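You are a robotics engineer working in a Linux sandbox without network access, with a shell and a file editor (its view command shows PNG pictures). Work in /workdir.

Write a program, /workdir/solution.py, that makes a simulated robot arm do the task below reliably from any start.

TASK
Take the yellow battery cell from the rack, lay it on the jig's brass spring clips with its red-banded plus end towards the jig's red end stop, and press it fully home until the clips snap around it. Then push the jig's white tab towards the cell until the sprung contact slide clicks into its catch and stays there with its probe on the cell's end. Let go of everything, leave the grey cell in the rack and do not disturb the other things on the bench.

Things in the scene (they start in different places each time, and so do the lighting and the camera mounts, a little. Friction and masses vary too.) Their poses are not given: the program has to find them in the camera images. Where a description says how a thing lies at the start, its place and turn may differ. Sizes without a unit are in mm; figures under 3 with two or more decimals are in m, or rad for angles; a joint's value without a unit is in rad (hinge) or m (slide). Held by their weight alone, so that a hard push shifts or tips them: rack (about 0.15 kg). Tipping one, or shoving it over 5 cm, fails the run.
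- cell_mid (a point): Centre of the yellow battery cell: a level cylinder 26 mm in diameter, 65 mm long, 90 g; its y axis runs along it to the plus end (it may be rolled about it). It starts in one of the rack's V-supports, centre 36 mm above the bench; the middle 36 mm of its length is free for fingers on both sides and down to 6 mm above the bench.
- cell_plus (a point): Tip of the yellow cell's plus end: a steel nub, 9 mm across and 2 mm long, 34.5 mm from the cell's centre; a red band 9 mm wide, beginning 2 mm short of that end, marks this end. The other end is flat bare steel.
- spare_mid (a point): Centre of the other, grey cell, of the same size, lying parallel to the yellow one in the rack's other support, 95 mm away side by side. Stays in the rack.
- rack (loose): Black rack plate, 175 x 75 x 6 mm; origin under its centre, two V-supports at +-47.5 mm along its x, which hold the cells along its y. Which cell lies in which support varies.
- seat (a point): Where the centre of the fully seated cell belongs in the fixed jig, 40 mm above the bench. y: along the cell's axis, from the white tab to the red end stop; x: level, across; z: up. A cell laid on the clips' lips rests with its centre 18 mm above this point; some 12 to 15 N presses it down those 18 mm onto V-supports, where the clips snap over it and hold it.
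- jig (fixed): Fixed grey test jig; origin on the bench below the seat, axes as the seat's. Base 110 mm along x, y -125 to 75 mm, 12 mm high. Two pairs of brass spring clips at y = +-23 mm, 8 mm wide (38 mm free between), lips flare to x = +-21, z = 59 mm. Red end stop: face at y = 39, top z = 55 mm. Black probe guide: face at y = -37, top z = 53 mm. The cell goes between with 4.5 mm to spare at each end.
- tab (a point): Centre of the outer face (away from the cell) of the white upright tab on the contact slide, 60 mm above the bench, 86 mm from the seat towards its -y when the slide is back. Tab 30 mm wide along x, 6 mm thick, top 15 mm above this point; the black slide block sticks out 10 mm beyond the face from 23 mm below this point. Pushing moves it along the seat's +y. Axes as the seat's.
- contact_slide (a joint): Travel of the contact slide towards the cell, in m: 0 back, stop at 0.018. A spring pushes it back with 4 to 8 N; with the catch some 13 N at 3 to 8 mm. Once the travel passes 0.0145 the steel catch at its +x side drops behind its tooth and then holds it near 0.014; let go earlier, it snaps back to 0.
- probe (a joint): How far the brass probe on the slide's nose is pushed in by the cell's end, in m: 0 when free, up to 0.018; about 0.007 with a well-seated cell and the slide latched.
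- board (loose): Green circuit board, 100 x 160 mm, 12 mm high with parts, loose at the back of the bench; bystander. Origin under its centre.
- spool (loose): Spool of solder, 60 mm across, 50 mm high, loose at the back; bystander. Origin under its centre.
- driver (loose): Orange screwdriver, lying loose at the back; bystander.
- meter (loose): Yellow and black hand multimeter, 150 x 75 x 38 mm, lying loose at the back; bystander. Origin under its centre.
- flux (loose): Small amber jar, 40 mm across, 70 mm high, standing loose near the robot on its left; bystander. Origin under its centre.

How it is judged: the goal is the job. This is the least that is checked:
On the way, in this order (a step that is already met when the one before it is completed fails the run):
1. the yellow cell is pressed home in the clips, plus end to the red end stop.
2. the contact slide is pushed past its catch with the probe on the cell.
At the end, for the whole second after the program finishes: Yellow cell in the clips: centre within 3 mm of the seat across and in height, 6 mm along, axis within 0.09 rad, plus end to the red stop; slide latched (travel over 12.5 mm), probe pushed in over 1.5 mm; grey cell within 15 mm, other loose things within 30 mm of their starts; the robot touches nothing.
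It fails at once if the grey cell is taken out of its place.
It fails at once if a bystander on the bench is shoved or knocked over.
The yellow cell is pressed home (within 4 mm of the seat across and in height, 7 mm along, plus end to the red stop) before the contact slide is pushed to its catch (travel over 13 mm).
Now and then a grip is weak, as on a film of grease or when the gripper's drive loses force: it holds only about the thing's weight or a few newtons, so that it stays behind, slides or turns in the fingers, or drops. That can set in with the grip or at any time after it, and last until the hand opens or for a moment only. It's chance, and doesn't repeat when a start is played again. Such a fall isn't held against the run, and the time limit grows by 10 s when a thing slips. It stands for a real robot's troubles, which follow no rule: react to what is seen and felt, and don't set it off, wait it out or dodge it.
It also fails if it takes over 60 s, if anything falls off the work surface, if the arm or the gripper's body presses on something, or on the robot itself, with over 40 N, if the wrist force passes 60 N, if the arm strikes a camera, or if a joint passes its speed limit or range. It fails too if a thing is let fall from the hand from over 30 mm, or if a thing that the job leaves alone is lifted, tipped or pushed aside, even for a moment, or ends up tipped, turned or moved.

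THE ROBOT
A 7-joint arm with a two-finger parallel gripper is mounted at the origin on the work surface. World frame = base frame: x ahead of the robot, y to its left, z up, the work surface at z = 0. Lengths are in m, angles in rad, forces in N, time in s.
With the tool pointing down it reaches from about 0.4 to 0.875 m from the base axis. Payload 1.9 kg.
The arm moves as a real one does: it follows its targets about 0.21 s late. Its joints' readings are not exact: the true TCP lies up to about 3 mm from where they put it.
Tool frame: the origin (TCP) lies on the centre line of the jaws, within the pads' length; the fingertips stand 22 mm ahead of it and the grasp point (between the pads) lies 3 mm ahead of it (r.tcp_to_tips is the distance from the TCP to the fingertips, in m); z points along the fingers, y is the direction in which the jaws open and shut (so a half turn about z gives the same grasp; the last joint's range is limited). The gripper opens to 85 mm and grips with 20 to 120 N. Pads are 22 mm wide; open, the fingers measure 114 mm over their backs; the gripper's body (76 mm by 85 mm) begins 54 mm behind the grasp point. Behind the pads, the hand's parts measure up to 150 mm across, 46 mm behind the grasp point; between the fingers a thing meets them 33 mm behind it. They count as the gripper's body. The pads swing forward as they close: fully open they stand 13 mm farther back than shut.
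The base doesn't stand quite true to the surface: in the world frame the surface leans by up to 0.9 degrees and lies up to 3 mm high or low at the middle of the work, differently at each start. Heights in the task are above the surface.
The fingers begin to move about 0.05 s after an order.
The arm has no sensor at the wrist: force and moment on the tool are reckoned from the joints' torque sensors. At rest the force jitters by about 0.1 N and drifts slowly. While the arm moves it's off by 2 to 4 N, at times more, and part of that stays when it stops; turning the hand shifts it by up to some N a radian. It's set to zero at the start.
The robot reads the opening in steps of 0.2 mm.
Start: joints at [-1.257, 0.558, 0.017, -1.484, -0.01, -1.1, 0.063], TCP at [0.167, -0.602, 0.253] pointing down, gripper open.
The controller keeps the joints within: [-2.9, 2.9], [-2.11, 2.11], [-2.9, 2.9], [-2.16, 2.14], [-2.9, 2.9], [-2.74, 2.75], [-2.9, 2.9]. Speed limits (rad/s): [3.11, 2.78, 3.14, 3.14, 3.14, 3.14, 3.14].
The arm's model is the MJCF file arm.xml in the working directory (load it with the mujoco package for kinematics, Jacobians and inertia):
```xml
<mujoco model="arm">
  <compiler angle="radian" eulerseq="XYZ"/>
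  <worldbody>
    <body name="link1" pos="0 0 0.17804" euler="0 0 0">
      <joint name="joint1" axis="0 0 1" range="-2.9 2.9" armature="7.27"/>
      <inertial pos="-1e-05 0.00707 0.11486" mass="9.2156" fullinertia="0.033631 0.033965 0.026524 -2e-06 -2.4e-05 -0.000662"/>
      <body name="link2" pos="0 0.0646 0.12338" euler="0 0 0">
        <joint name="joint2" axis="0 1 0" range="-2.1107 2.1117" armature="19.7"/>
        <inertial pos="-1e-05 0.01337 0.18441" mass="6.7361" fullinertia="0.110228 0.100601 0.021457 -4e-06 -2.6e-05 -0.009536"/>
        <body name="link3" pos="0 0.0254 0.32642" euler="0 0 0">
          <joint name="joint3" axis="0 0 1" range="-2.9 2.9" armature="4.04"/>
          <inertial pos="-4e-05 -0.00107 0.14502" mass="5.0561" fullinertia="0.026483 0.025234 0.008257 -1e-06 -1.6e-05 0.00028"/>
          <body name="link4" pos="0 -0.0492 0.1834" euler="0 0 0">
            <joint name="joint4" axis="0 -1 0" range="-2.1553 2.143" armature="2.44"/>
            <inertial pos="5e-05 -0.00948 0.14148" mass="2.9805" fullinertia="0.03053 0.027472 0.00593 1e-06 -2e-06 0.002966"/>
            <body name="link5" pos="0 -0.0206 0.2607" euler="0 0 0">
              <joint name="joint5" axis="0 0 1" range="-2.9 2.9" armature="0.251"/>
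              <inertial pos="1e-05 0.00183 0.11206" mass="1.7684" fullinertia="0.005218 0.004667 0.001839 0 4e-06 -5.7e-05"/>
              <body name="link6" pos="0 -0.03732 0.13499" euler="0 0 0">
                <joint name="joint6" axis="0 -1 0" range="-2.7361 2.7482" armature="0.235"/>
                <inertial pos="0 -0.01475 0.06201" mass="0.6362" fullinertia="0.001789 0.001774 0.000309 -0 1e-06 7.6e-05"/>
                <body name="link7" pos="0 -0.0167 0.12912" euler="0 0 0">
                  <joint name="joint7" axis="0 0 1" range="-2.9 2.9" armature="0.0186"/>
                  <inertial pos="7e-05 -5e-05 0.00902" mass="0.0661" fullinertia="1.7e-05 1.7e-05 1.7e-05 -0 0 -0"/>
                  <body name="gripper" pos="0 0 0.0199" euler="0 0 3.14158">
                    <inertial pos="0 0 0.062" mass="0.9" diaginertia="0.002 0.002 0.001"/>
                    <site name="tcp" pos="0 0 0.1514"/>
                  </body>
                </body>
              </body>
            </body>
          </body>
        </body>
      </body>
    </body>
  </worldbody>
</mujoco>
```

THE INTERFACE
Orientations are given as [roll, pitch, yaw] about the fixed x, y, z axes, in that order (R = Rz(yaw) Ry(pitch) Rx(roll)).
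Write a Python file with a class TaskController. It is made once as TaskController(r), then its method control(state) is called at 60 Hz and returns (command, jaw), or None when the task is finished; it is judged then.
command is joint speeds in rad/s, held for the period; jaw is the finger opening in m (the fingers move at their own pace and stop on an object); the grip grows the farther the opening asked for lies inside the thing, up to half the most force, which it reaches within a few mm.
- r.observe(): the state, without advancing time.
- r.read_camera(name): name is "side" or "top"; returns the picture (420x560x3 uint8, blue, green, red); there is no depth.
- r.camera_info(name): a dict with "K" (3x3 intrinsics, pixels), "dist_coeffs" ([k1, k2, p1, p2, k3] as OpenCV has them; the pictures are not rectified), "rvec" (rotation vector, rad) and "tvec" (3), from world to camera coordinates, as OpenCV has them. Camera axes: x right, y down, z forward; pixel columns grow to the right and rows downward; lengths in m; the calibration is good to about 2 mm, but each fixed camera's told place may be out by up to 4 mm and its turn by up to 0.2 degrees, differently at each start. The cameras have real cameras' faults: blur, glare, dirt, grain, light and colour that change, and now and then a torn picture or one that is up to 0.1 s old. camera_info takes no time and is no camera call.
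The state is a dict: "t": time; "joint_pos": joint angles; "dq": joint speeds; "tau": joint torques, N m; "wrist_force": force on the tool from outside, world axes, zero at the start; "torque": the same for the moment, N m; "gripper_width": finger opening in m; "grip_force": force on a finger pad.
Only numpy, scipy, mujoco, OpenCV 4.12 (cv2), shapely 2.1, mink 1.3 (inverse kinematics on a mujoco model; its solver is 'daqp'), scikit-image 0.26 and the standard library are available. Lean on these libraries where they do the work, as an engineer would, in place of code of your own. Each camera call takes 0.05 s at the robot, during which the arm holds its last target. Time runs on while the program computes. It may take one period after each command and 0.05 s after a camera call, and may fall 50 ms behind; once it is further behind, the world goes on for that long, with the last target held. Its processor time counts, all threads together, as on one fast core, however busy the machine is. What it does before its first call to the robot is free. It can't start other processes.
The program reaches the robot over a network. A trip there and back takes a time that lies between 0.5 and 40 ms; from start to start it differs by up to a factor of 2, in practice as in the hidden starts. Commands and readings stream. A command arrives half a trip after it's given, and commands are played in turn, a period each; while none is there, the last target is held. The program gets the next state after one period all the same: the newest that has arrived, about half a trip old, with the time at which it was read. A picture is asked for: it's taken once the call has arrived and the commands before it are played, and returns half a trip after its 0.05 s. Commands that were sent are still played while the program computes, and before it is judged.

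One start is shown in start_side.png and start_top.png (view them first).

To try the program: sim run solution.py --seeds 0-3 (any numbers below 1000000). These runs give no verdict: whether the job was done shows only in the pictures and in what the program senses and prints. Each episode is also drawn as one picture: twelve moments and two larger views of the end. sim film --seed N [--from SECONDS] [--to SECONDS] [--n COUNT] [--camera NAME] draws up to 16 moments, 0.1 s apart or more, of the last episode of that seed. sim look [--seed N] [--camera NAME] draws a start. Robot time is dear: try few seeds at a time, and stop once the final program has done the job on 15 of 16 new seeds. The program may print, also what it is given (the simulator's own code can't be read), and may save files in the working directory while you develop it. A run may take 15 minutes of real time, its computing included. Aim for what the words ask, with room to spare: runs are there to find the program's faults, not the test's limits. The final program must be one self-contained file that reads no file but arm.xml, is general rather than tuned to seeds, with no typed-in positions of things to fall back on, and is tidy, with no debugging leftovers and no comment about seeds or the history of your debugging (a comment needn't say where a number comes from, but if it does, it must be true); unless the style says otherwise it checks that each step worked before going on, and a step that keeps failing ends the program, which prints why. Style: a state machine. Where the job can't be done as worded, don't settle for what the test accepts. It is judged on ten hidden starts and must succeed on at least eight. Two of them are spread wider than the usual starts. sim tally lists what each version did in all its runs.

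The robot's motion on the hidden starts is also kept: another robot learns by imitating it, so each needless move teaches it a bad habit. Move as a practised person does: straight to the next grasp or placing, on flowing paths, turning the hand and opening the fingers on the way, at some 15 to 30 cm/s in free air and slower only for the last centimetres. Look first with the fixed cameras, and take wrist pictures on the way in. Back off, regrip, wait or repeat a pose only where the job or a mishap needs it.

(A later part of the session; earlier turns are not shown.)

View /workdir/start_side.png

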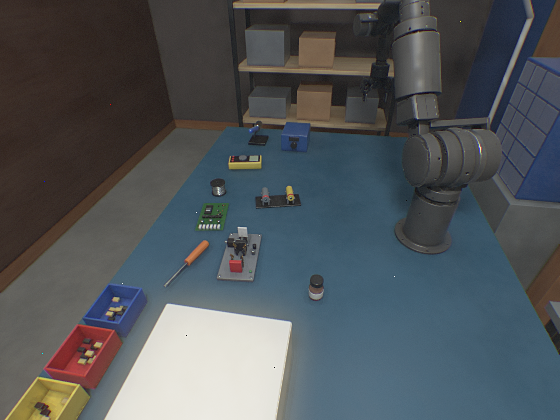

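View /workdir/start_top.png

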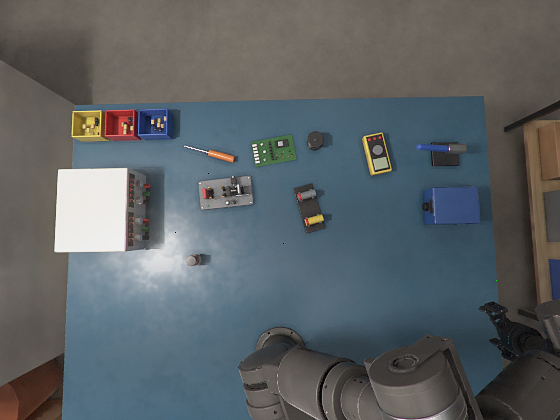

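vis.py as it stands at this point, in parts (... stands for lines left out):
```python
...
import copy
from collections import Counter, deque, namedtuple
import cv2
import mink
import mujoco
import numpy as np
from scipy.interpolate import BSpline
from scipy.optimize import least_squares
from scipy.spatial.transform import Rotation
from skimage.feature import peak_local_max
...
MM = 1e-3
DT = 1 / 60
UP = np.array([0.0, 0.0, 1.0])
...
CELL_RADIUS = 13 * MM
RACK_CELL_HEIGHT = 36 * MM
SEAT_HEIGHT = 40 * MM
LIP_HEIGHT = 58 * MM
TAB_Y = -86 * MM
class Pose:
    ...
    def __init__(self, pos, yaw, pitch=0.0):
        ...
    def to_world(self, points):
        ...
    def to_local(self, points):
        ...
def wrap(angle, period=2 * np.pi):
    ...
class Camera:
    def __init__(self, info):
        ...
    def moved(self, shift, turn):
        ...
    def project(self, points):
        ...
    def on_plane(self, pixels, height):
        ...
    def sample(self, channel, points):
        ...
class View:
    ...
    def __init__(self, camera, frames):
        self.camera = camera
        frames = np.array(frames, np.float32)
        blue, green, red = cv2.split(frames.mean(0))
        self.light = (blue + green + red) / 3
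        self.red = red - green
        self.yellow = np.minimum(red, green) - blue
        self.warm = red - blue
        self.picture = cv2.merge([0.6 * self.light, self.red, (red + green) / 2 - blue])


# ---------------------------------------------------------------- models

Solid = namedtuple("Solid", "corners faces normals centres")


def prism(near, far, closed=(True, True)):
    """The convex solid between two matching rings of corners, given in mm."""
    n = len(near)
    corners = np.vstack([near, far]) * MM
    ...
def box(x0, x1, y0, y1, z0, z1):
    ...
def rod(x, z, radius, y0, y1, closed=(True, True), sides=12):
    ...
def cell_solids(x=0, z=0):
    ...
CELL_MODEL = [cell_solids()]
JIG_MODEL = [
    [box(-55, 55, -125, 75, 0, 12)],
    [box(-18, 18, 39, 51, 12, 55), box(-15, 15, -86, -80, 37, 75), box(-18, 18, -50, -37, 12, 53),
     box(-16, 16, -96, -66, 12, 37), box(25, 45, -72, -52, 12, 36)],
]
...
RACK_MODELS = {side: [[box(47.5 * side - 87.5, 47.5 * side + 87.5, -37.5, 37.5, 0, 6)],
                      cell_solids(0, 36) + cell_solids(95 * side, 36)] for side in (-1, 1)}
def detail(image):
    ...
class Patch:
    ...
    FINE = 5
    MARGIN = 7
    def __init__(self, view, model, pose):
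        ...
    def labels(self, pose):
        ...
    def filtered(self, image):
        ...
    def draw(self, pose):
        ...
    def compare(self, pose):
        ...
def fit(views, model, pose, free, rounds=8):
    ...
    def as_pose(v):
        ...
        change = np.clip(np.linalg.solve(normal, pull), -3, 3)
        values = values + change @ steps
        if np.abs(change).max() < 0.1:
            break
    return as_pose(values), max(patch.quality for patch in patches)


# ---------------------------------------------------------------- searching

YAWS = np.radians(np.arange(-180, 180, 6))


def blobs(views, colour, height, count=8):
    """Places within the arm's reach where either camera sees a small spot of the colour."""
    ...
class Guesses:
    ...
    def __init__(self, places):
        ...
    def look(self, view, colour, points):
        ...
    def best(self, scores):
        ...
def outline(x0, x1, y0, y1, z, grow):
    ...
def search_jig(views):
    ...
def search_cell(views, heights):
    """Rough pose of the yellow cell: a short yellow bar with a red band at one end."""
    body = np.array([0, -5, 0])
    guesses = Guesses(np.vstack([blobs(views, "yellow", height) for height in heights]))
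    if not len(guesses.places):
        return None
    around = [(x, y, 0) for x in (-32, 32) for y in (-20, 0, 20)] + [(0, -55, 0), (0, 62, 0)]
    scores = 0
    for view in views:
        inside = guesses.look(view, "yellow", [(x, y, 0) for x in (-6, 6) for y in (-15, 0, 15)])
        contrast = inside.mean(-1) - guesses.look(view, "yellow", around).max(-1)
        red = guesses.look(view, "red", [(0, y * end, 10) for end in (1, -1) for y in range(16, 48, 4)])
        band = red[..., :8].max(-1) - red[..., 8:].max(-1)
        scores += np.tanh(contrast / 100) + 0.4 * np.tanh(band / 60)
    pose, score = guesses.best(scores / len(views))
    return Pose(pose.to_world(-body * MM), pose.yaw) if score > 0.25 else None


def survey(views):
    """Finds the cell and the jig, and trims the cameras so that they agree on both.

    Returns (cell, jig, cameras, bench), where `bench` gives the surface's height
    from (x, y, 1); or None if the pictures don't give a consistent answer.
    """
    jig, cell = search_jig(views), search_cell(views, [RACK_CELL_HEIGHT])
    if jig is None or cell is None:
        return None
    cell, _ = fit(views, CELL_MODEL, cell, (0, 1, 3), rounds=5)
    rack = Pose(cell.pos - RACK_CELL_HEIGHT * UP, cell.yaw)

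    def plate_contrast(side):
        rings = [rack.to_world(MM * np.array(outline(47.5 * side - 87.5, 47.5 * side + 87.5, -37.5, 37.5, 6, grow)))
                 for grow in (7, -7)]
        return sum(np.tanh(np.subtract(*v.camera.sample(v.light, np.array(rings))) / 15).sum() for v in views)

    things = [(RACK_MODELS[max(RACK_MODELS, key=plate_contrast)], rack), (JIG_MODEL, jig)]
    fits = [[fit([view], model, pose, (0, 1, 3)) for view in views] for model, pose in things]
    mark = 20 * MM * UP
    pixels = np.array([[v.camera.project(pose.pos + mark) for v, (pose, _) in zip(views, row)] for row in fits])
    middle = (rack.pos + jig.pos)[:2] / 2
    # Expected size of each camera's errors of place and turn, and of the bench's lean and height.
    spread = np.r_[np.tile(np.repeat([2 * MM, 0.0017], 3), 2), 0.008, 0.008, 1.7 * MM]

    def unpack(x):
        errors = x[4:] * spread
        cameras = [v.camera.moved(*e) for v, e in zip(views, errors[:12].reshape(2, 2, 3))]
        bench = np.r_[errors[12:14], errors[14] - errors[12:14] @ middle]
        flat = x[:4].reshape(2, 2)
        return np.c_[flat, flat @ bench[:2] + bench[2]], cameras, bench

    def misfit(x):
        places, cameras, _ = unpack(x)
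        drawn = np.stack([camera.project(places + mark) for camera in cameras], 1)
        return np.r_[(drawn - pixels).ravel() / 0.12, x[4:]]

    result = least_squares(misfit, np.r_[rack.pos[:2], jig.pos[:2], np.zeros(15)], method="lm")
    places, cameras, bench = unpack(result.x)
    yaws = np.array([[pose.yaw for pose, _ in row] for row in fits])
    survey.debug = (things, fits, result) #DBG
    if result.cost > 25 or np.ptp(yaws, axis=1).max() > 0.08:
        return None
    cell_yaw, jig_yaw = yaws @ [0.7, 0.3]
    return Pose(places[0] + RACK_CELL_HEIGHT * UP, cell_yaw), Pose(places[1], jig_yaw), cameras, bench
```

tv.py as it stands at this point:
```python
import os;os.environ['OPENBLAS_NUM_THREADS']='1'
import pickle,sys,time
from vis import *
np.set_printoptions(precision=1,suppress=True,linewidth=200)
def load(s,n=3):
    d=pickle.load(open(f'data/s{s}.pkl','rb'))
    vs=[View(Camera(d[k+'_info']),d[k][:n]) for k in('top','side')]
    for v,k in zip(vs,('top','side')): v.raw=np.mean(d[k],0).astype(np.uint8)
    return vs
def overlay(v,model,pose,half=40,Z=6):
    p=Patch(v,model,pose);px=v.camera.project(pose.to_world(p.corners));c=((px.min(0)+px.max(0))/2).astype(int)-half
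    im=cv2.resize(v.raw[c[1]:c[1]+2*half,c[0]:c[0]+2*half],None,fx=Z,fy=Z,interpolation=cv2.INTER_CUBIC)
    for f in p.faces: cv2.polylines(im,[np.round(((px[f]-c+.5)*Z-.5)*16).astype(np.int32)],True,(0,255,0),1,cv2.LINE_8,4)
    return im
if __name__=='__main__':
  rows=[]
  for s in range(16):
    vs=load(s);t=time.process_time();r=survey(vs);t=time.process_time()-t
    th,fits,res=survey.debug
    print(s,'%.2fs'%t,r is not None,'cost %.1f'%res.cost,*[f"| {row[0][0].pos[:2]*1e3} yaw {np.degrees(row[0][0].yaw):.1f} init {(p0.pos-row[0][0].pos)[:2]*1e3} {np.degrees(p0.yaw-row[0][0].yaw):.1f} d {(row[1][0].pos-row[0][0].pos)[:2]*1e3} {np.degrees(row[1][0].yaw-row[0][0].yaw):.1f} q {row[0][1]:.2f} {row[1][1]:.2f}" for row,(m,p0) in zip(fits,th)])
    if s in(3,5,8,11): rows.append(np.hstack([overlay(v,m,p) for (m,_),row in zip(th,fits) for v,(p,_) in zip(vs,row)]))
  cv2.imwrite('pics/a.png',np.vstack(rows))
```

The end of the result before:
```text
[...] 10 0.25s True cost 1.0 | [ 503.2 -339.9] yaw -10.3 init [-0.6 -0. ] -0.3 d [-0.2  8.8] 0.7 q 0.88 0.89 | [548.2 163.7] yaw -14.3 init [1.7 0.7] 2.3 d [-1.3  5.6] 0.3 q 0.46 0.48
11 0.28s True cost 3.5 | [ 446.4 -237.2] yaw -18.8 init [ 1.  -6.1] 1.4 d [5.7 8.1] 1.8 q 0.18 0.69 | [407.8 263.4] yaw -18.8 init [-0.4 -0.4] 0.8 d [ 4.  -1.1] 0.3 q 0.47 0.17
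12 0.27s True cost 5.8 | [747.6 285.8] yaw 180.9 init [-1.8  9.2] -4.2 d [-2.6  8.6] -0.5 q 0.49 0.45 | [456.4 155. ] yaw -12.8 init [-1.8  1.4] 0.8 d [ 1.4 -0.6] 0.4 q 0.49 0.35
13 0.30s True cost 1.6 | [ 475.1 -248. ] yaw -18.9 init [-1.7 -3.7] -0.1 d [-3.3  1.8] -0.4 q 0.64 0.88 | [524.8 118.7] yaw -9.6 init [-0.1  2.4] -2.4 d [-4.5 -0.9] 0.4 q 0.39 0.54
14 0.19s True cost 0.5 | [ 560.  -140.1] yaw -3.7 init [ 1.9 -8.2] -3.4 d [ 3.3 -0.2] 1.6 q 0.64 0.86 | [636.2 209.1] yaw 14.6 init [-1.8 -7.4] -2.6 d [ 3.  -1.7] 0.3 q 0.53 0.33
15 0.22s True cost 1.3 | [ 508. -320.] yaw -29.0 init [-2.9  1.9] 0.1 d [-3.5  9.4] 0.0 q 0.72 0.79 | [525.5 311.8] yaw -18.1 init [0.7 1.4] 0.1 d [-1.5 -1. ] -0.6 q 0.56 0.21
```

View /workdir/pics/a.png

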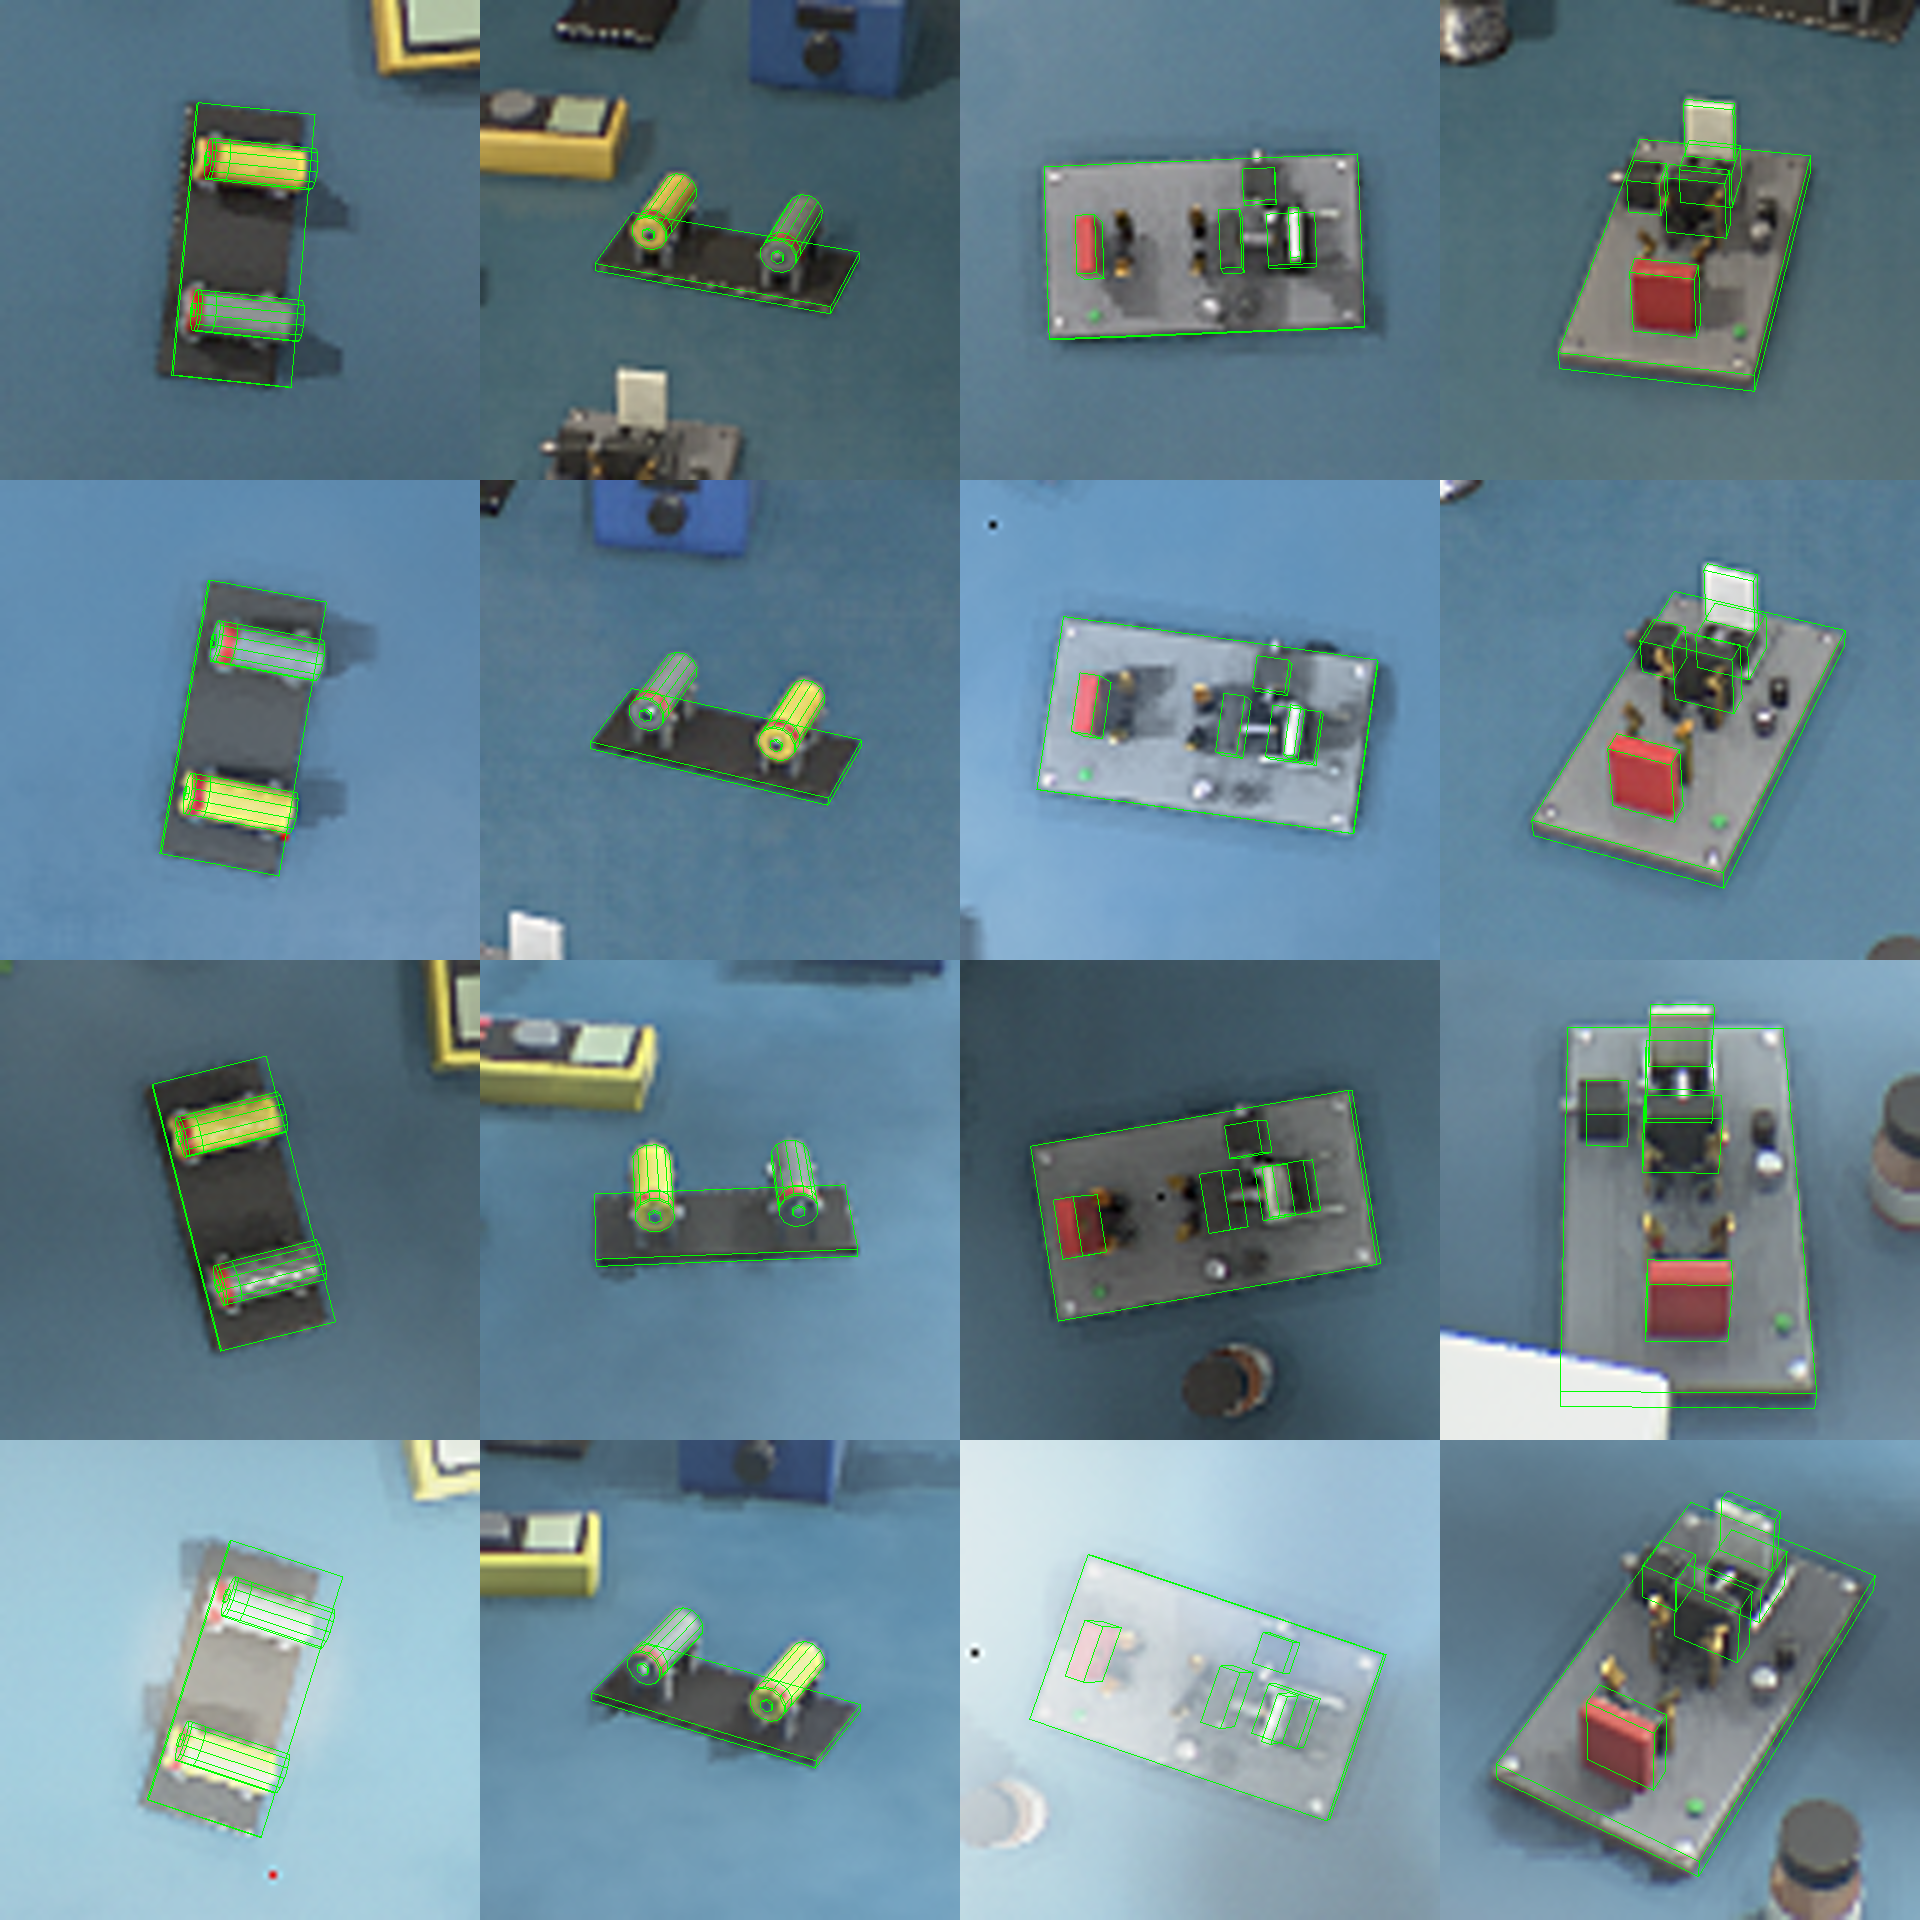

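```bash
cd /workdir; python - <<'E'
s=open('vis.py').read()
def rep(a,b):
    global s
    assert s.count(a)==1,a
    s=s.replace(a,b)
rep("self.yellow = np.minimum(red, green) - blue","self.yellow = np.maximum(np.minimum(red, green) - blue - np.abs(self.red), -30)")
a=s.index('Solid = namedtuple');b=s.index('# ---------------------------------------------------------------- searching')
s=s[:a]+'''Solid = namedtuple("Solid", "corners faces normals centres colour")

# Rough colours in a View's channels, as differences from the blue bench.
YELLOW, RED, GREY, BLACK, WHITE = (35, 40, 150), (5, 140, 90), (10, 30, 35), (-30, 30, 40), (55, 30, 40)


def prism(colour, near, far, closed=(True, True)):
    """The convex solid between two matching rings of corners, given in mm."""
    n = len(near)
    corners = np.vstack([near, far]) * MM
    faces = [[i, (i + 1) % n, n + (i + 1) % n, n + i] for i in range(n)]
    faces += [list(range(k * n, k * n + n)) for k in (0, 1) if closed[k]]
    centres = np.array([corners[f].mean(0) for f in faces])
    a, b, c = (corners[[f[k] for f in faces]] for k in range(3))
    normals = np.cross(b - a, c - b)
    normals *= np.sign(np.sum(normals * (centres - corners.mean(0)), 1))[:, None]
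    return Solid(corners, faces, normals, centres, colour)


def box(colour, x0, x1, y0, y1, z0, z1):
    ring = [(x0, y0), (x1, y0), (x1, y1), (x0, y1)]
    return prism(colour, [(x, y, z0) for x, y in ring], [(x, y, z1) for x, y in ring])


def cell_solids(colour, x=0, z=0):
    def rod(tint, radius, y0, y1, closed, sides=12):
        angles = (np.arange(sides) + 0.5) * 2 * np.pi / sides
        ring = [(x + radius * np.cos(a), z + radius * np.sin(a)) for a in angles]
        return prism(tint, [(u, y0, w) for u, w in ring], [(u, y1, w) for u, w in ring], closed)

    return [rod(colour, 13, -32.5, 21.5, (True, False)), rod(RED, 13, 21.5, 30.5, (False, False)),
            rod(colour, 13, 30.5, 32.5, (False, True)), rod(GREY, 4.5, 32.5, 34.5, (False, True), 6)]


# A model is a list of layers of solids; a later layer covers an earlier one.
CELL_MODEL = [cell_solids(YELLOW)]
JIG_MODEL = [
    [box(GREY, -55, 55, -125, 75, 0, 12)],
    [box(RED, -18, 18, 39, 51, 12, 55), box(WHITE, -15, 15, -86, -80, 37, 75),
     box(BLACK, -18, 18, -50, -37, 12, 53), box(BLACK, -16, 16, -96, -66, 12, 37),
     box(BLACK, 26, 48, -72, -52, 12, 36)],
]
# The rack's origin is put under the yellow cell; the key is the side that the grey cell is on.
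RACK_MODELS = {side: [[box(BLACK, 47.5 * side - 87.5, 47.5 * side + 87.5, -37.5, 37.5, 0, 6)],
                      cell_solids(YELLOW, 0, 36) + cell_solids(GREY, 95 * side, 36)] for side in (-1, 1)}


# ---------------------------------------------------------------- fitting

def detail(image):
    """The image less its slow changes, which are mostly glare and soft shadow."""
    return image - cv2.GaussianBlur(image, (11, 11), 2.5)


class Patch:
    """The part of a view around a model, to be compared with drawings of that model."""

    FINE = 5
    MARGIN = 7

    def __init__(self, view, model, pose):
        self.camera = view.camera
        eye = pose.to_local(self.camera.centre)
        corners, self.faces, owners, colours = [], [], [], []
        for layer in model:
            for solid in sorted(layer, key=lambda s: -np.linalg.norm((s.corners.mean(0) - eye)[:2])):
                facing = np.sum(solid.normals * (eye - solid.centres), 1) > 0
                first = sum(map(len, corners))
                self.faces += [np.add(f, first) for f, seen in zip(solid.faces, facing) if seen]
                owners += [len(corners)] * facing.sum()
                colours += [solid.colour] * facing.sum()
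                corners.append(solid.corners)
        self.corners = np.vstack(corners)
        self.colours = np.array(colours, np.float32)
        # Faces of one solid are drawn towards a common colour.
        same = np.equal.outer(owners, owners)
        self.likeness = 0.5 * (1.01 * np.eye(len(owners)) - same / same.sum(1))
        pixels = self.camera.project(pose.to_world(self.corners))
        self.origin = np.floor(pixels.min(0)).astype(int) - self.MARGIN
        self.size = np.ceil(pixels.max(0)).astype(int) + self.MARGIN - self.origin
        cols, rows = (np.clip(self.origin[k] + np.arange(self.size[k]), 0, view.light.shape[1 - k] - 1)
                      for k in (0, 1))
        self.seen = detail(view.picture[np.ix_(rows, cols)])
        self.count = self.size.prod()
        self.weights = np.ones(self.count, np.float32)
        self.pixel_of = np.arange(self.count).reshape(self.size[::-1]).repeat(self.FINE, 0).repeat(self.FINE, 1)
        self.quality = 0.0

    def labels(self, pose):
        pixels = self.camera.project(pose.to_world(self.corners)) - self.origin
        fixed = np.round(((pixels + 0.5) * self.FINE - 0.5) * 16).astype(np.int32)
        canvas = np.zeros(self.pixel_of.shape, np.uint8)
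        for label, face in enumerate(self.faces, 1):
            cv2.fillConvexPoly(canvas, fixed[face], label, cv2.LINE_8, 4)
        return canvas

    @staticmethod
    def filtered(image):
        return detail(cv2.GaussianBlur(image, (3, 3), 0.5))

    def draw(self, pose):
        palette = np.zeros((3, 256), np.float32)
        palette[:, 1:len(self.faces) + 1] = self.colours.T
        labels = self.labels(pose)
        return self.filtered(cv2.merge([cv2.resize(cv2.LUT(labels, p), tuple(self.size),
                                                   interpolation=cv2.INTER_AREA) for p in palette]))

    def equations(self, pose, nudges):
        """Normal equations for a change of pose, with the face colours left free to follow it."""
        n = len(self.faces) + 1
        counts = np.bincount((self.pixel_of * n + self.labels(pose)).ravel(), minlength=self.count * n)
        cover = counts.reshape(*self.size[::-1], n).astype(np.float32) / self.FINE ** 2
        near = cv2.dilate((cover[..., 0] < 1).astype(np.uint8), np.ones((7, 7))).ravel() > 0
        basis = self.filtered(np.ascontiguousarray(cover[..., 1:])).reshape(self.count, -1)
        weighted = basis.T * self.weights
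        to_colours = np.linalg.inv(weighted @ basis + self.likeness).astype(np.float32) @ weighted
        seen = self.seen.reshape(-1, 3)
        self.colours = to_colours @ seen
        left = seen - basis @ self.colours
        error = np.sum(left ** 2, 1)
        self.quality = 1 - error[near].sum() / (np.sum(seen[near] ** 2) + 1)
        slopes = np.array([(self.draw(ahead) - self.draw(back)).reshape(-1, 3) / 2 for ahead, back in nudges])
        unexplained = slopes - basis @ (to_colours @ slopes)
        pulls = (slopes * self.weights[:, None]).reshape(len(nudges), -1)
        self.weights = (near / (1 + error / (4 * error[near].mean() + 1))).astype(np.float32)
        return pulls @ unexplained.reshape(len(nudges), -1).T, pulls @ left.ravel()


def align(view, model, pose):
    """Slides a model, in its rough colours, to where it best matches the view; also returns the match."""
    patch, reach = Patch(view, model, pose), 4
    match = cv2.matchTemplate(patch.seen, patch.draw(pose)[reach:-reach, reach:-reach], cv2.TM_CCORR_NORMED)
    _, score, _, shift = cv2.minMaxLoc(match)
    pixel = view.camera.project(pose.pos) + shift - reach
    return Pose(view.camera.on_plane(pixel, pose.pos[2])[0], pose.yaw, pose.pitch), score


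def fit(views, model, pose, free, rounds=8):
    """Gauss-Newton fit of a model's pose to pictures.

    `free` picks from (x, y, z, yaw, pitch). Returns the pose and the share of
    the picture's detail that the model explains in the best view.
    """
    steps = np.diag([1.2 * MM, 1.2 * MM, 1.2 * MM, 0.025, 0.04])[list(free)]
    patches = [Patch(view, model, pose) for view in views]
    values = np.r_[pose.pos, pose.yaw, pose.pitch]

    def as_pose(v):
        return Pose(v[:3], v[3], v[4])

    for done in range(rounds):
        nudges = [(as_pose(values + step), as_pose(values - step)) for step in steps]
        normal, pull = map(sum, zip(*(patch.equations(as_pose(values), nudges) for patch in patches)))
        change = np.clip(np.linalg.solve(normal + np.eye(len(steps)), pull), -2.5, 2.5)
        values = values + change @ steps
        if done and np.abs(change).max() < 0.1:
            break
    return as_pose(values), max(patch.quality for patch in patches)


'''+s[b:]
rep("    body = np.array([0, -5, 0])\n","")
rep("return Pose(pose.to_world(-body * MM), pose.yaw) if score > 0.25 else None","return pose if score > 0.15 else None")
a=s.index('    cell, _ = fit(views, CELL_MODEL');b=s.index('    mark = 20')
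s=s[:a]+'''    # The rack's outline tells which side the grey cell is on, and the turn more closely.
    trials = [(model, align(views[0], model, Pose(cell.pos - RACK_CELL_HEIGHT * UP, cell.yaw + turn)))
              for model in RACK_MODELS.values() for turn in np.linspace(-0.3, 0.3, 9)]
    rack_model, (rack, _) = max(trials, key=lambda trial: trial[1][1])
    things = [(rack_model, rack), (JIG_MODEL, jig)]
    fits = [[fit([view], model, align(view, model, pose)[0], (0, 1, 3)) for view in views]
            for model, pose in things]
'''+s[b:]
open('vis.py','w').write(s)
E
sed -i 's/in(3,5,8,11)/in(3,9,12,11)/' tv.py; python tv.py
```

View /workdir/pics/a.png

```text
0 0.31s True cost 1.9 | [527.8 -93.1] yaw 38.1 init [ 1.8 -1.3] 1.3 d [-6.2  0.5] 0.1 q 0.85 0.87 | [510.3 156.9] yaw -19.4 init [-0.4  1. ] 1.4 d [-6.  -2.6] 0.2 q 0.56 0.46
1 0.32s True cost 0.6 | [503.  -95.4] yaw -13.6 init [-1.8 -5. ] 5.0 d [ 1.9 -4.2] 0.5 q 0.85 0.84 | [529.7 229. ] yaw 17.9 init [-0.1  1.2] 0.1 d [ 2.5 -2.8] 0.2 q 0.54 0.55
2 0.36s True cost 1.2 | [ 542.8 -186.6] yaw -18.3 init [ 1.3 -0.7] 0.3 d [0.6 8.7] 0.0 q 0.74 0.82 | [526.7 229.2] yaw -16.3 init [0.3 0.8] -1.7 d [0.6 3. ] -0.1 q 0.36 0.45
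3 0.32s True cost 0.4 | [ 586.7 -267.7] yaw -5.5 init [-0.2 -7. ] -3.1 d [-1.3  1. ] -0.8 q 0.87 0.82 | [533.1  63.2] yaw 3.6 init [-1.2  2.9] -3.6 d [-1.2  3.2] -0.5 q 0.57 0.59
4 0.31s True cost 1.5 | [ 600.8 -219. ] yaw -2.5 init [ 0.2 -1.5] -0.9 d [3.9 5.1] 0.8 q 0.87 0.61 | [565.6 102.4] yaw -17.0 init [1.  0.3] -1.0 d [2.3 4.9] -0.0 q 0.53 0.32
5 0.31s True cost 2.2 | [ 385.5 -247.2] yaw -12.4 init [1.4 1.2] 1.3 d [1.5 5.6] -0.0 q 0.80 0.83 | [514.1 128.7] yaw -8.8 init [ 3.2 -1.8] -3.2 d [ 0.1 -0.9] 0.1 q 0.53 0.49
6 0.36s True cost 3.2 | [634.7 -85.7] yaw -6.5 init [-0.8 -1.8] -0.4 d [ 2.1 -0.6] -0.0 q 0.67 0.69 | [621.5 113.3] yaw -5.0 init [0.6 1.5] -1.0 d [4.1 1.1] -0.3 q 0.48 0.52
7 0.30s True cost 1.1 | [ 497.  -210.6] yaw -16.2 init [ 0.2 -2.4] -1.8 d [2.9 2.2] -0.2 q 0.89 0.85 | [616.6 140.9] yaw -10.9 init [-2.7  3. ] -1.1 d [ 4.5 -1.1] -0.3 q 0.52 0.50
8 0.31s True cost 0.4 | [ 606.5 -153.4] yaw 15.6 init [ 1.1 -4.6] -2.8 d [-2.1 -3.4] 0.3 q 0.86 0.85 | [399.9 345.8] yaw 11.5 init [ 5.6 -2.2] 0.5 d [-2.9 -1.3] 0.1 q 0.54 0.33
9 0.29s True cost 5.5 | [ 534.8 -274.7] yaw -13.4 init [-1.3 -5. ] 6.5 d [-3.  13.8] 0.6 q 0.52 0.85 | [680.9  52.9] yaw 10.9 init [1.3 0.7] -4.9 d [-7.  14.6] 0.8 q 0.33 0.53
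10 0.32s True cost 1.1 | [ 503.3 -339.9] yaw -10.3 init [-1.5 -1.1] -0.8 d [-0.3  8.8] 0.6 q 0.88 0.89 | [548.2 163.7] yaw -14.4 init [1.7 0.7] 2.4 d [-1.5  5.7] 0.2 q 0.46 0.49
11 0.33s True cost 2.1 | [ 445.1 -229.4] yaw -15.6 init [-2.9 -5.5] 3.6 d [7.5 2.6] -0.3 q 0.76 0.81 | [407.8 263.7] yaw -18.9 init [-0.3 -0.7] 0.9 d [6.5 5.2] -0.1 q 0.46 0.35
12 0.32s True cost 1.3 | [ 485.  -225.5] yaw -21.9 init [ 0.4 -3.9] -1.2 d [ 3.8 -5. ] 0.6 q 0.83 0.63 | [456.4 155. ] yaw -12.7 init [-1.8  1.4] 0.7 d [ 1.6 -1.1] 0.4 q 0.49 0.36
13 0.32s True cost 1.1 | [ 475.6 -245.7] yaw -20.2 init [-1.1 -1.1] 0.5 d [-3.9 -0.4] 0.7 q 0.72 0.88 | [524.9 118.7] yaw -9.7 init [-0.1  2.4] -2.3 d [-4.8 -1. ] 0.3 q 0.39 0.55
14 0.28s True cost 0.4 | [ 559.8 -136.5] yaw -1.9 init [-0.  -6.1] -5.8 d [ 3.6 -3.7] -0.2 q 0.87 0.86 | [636.1 209.3] yaw 14.6 init [-1.8 -7.5] -2.6 d [ 3.2 -1.8] -0.0 q 0.53 0.34
15 0.33s True cost 1.8 | [ 508.5 -320.4] yaw -29.0 init [-2.2  1. ] -1.0 d [-4.4 10.2] -0.2 q 0.73 0.79 | [525.5 311.8] yaw -18.0 init [0.7 1.4] -0.0 d [-1.8 -1.9] -0.5 q 0.56 0.22
```

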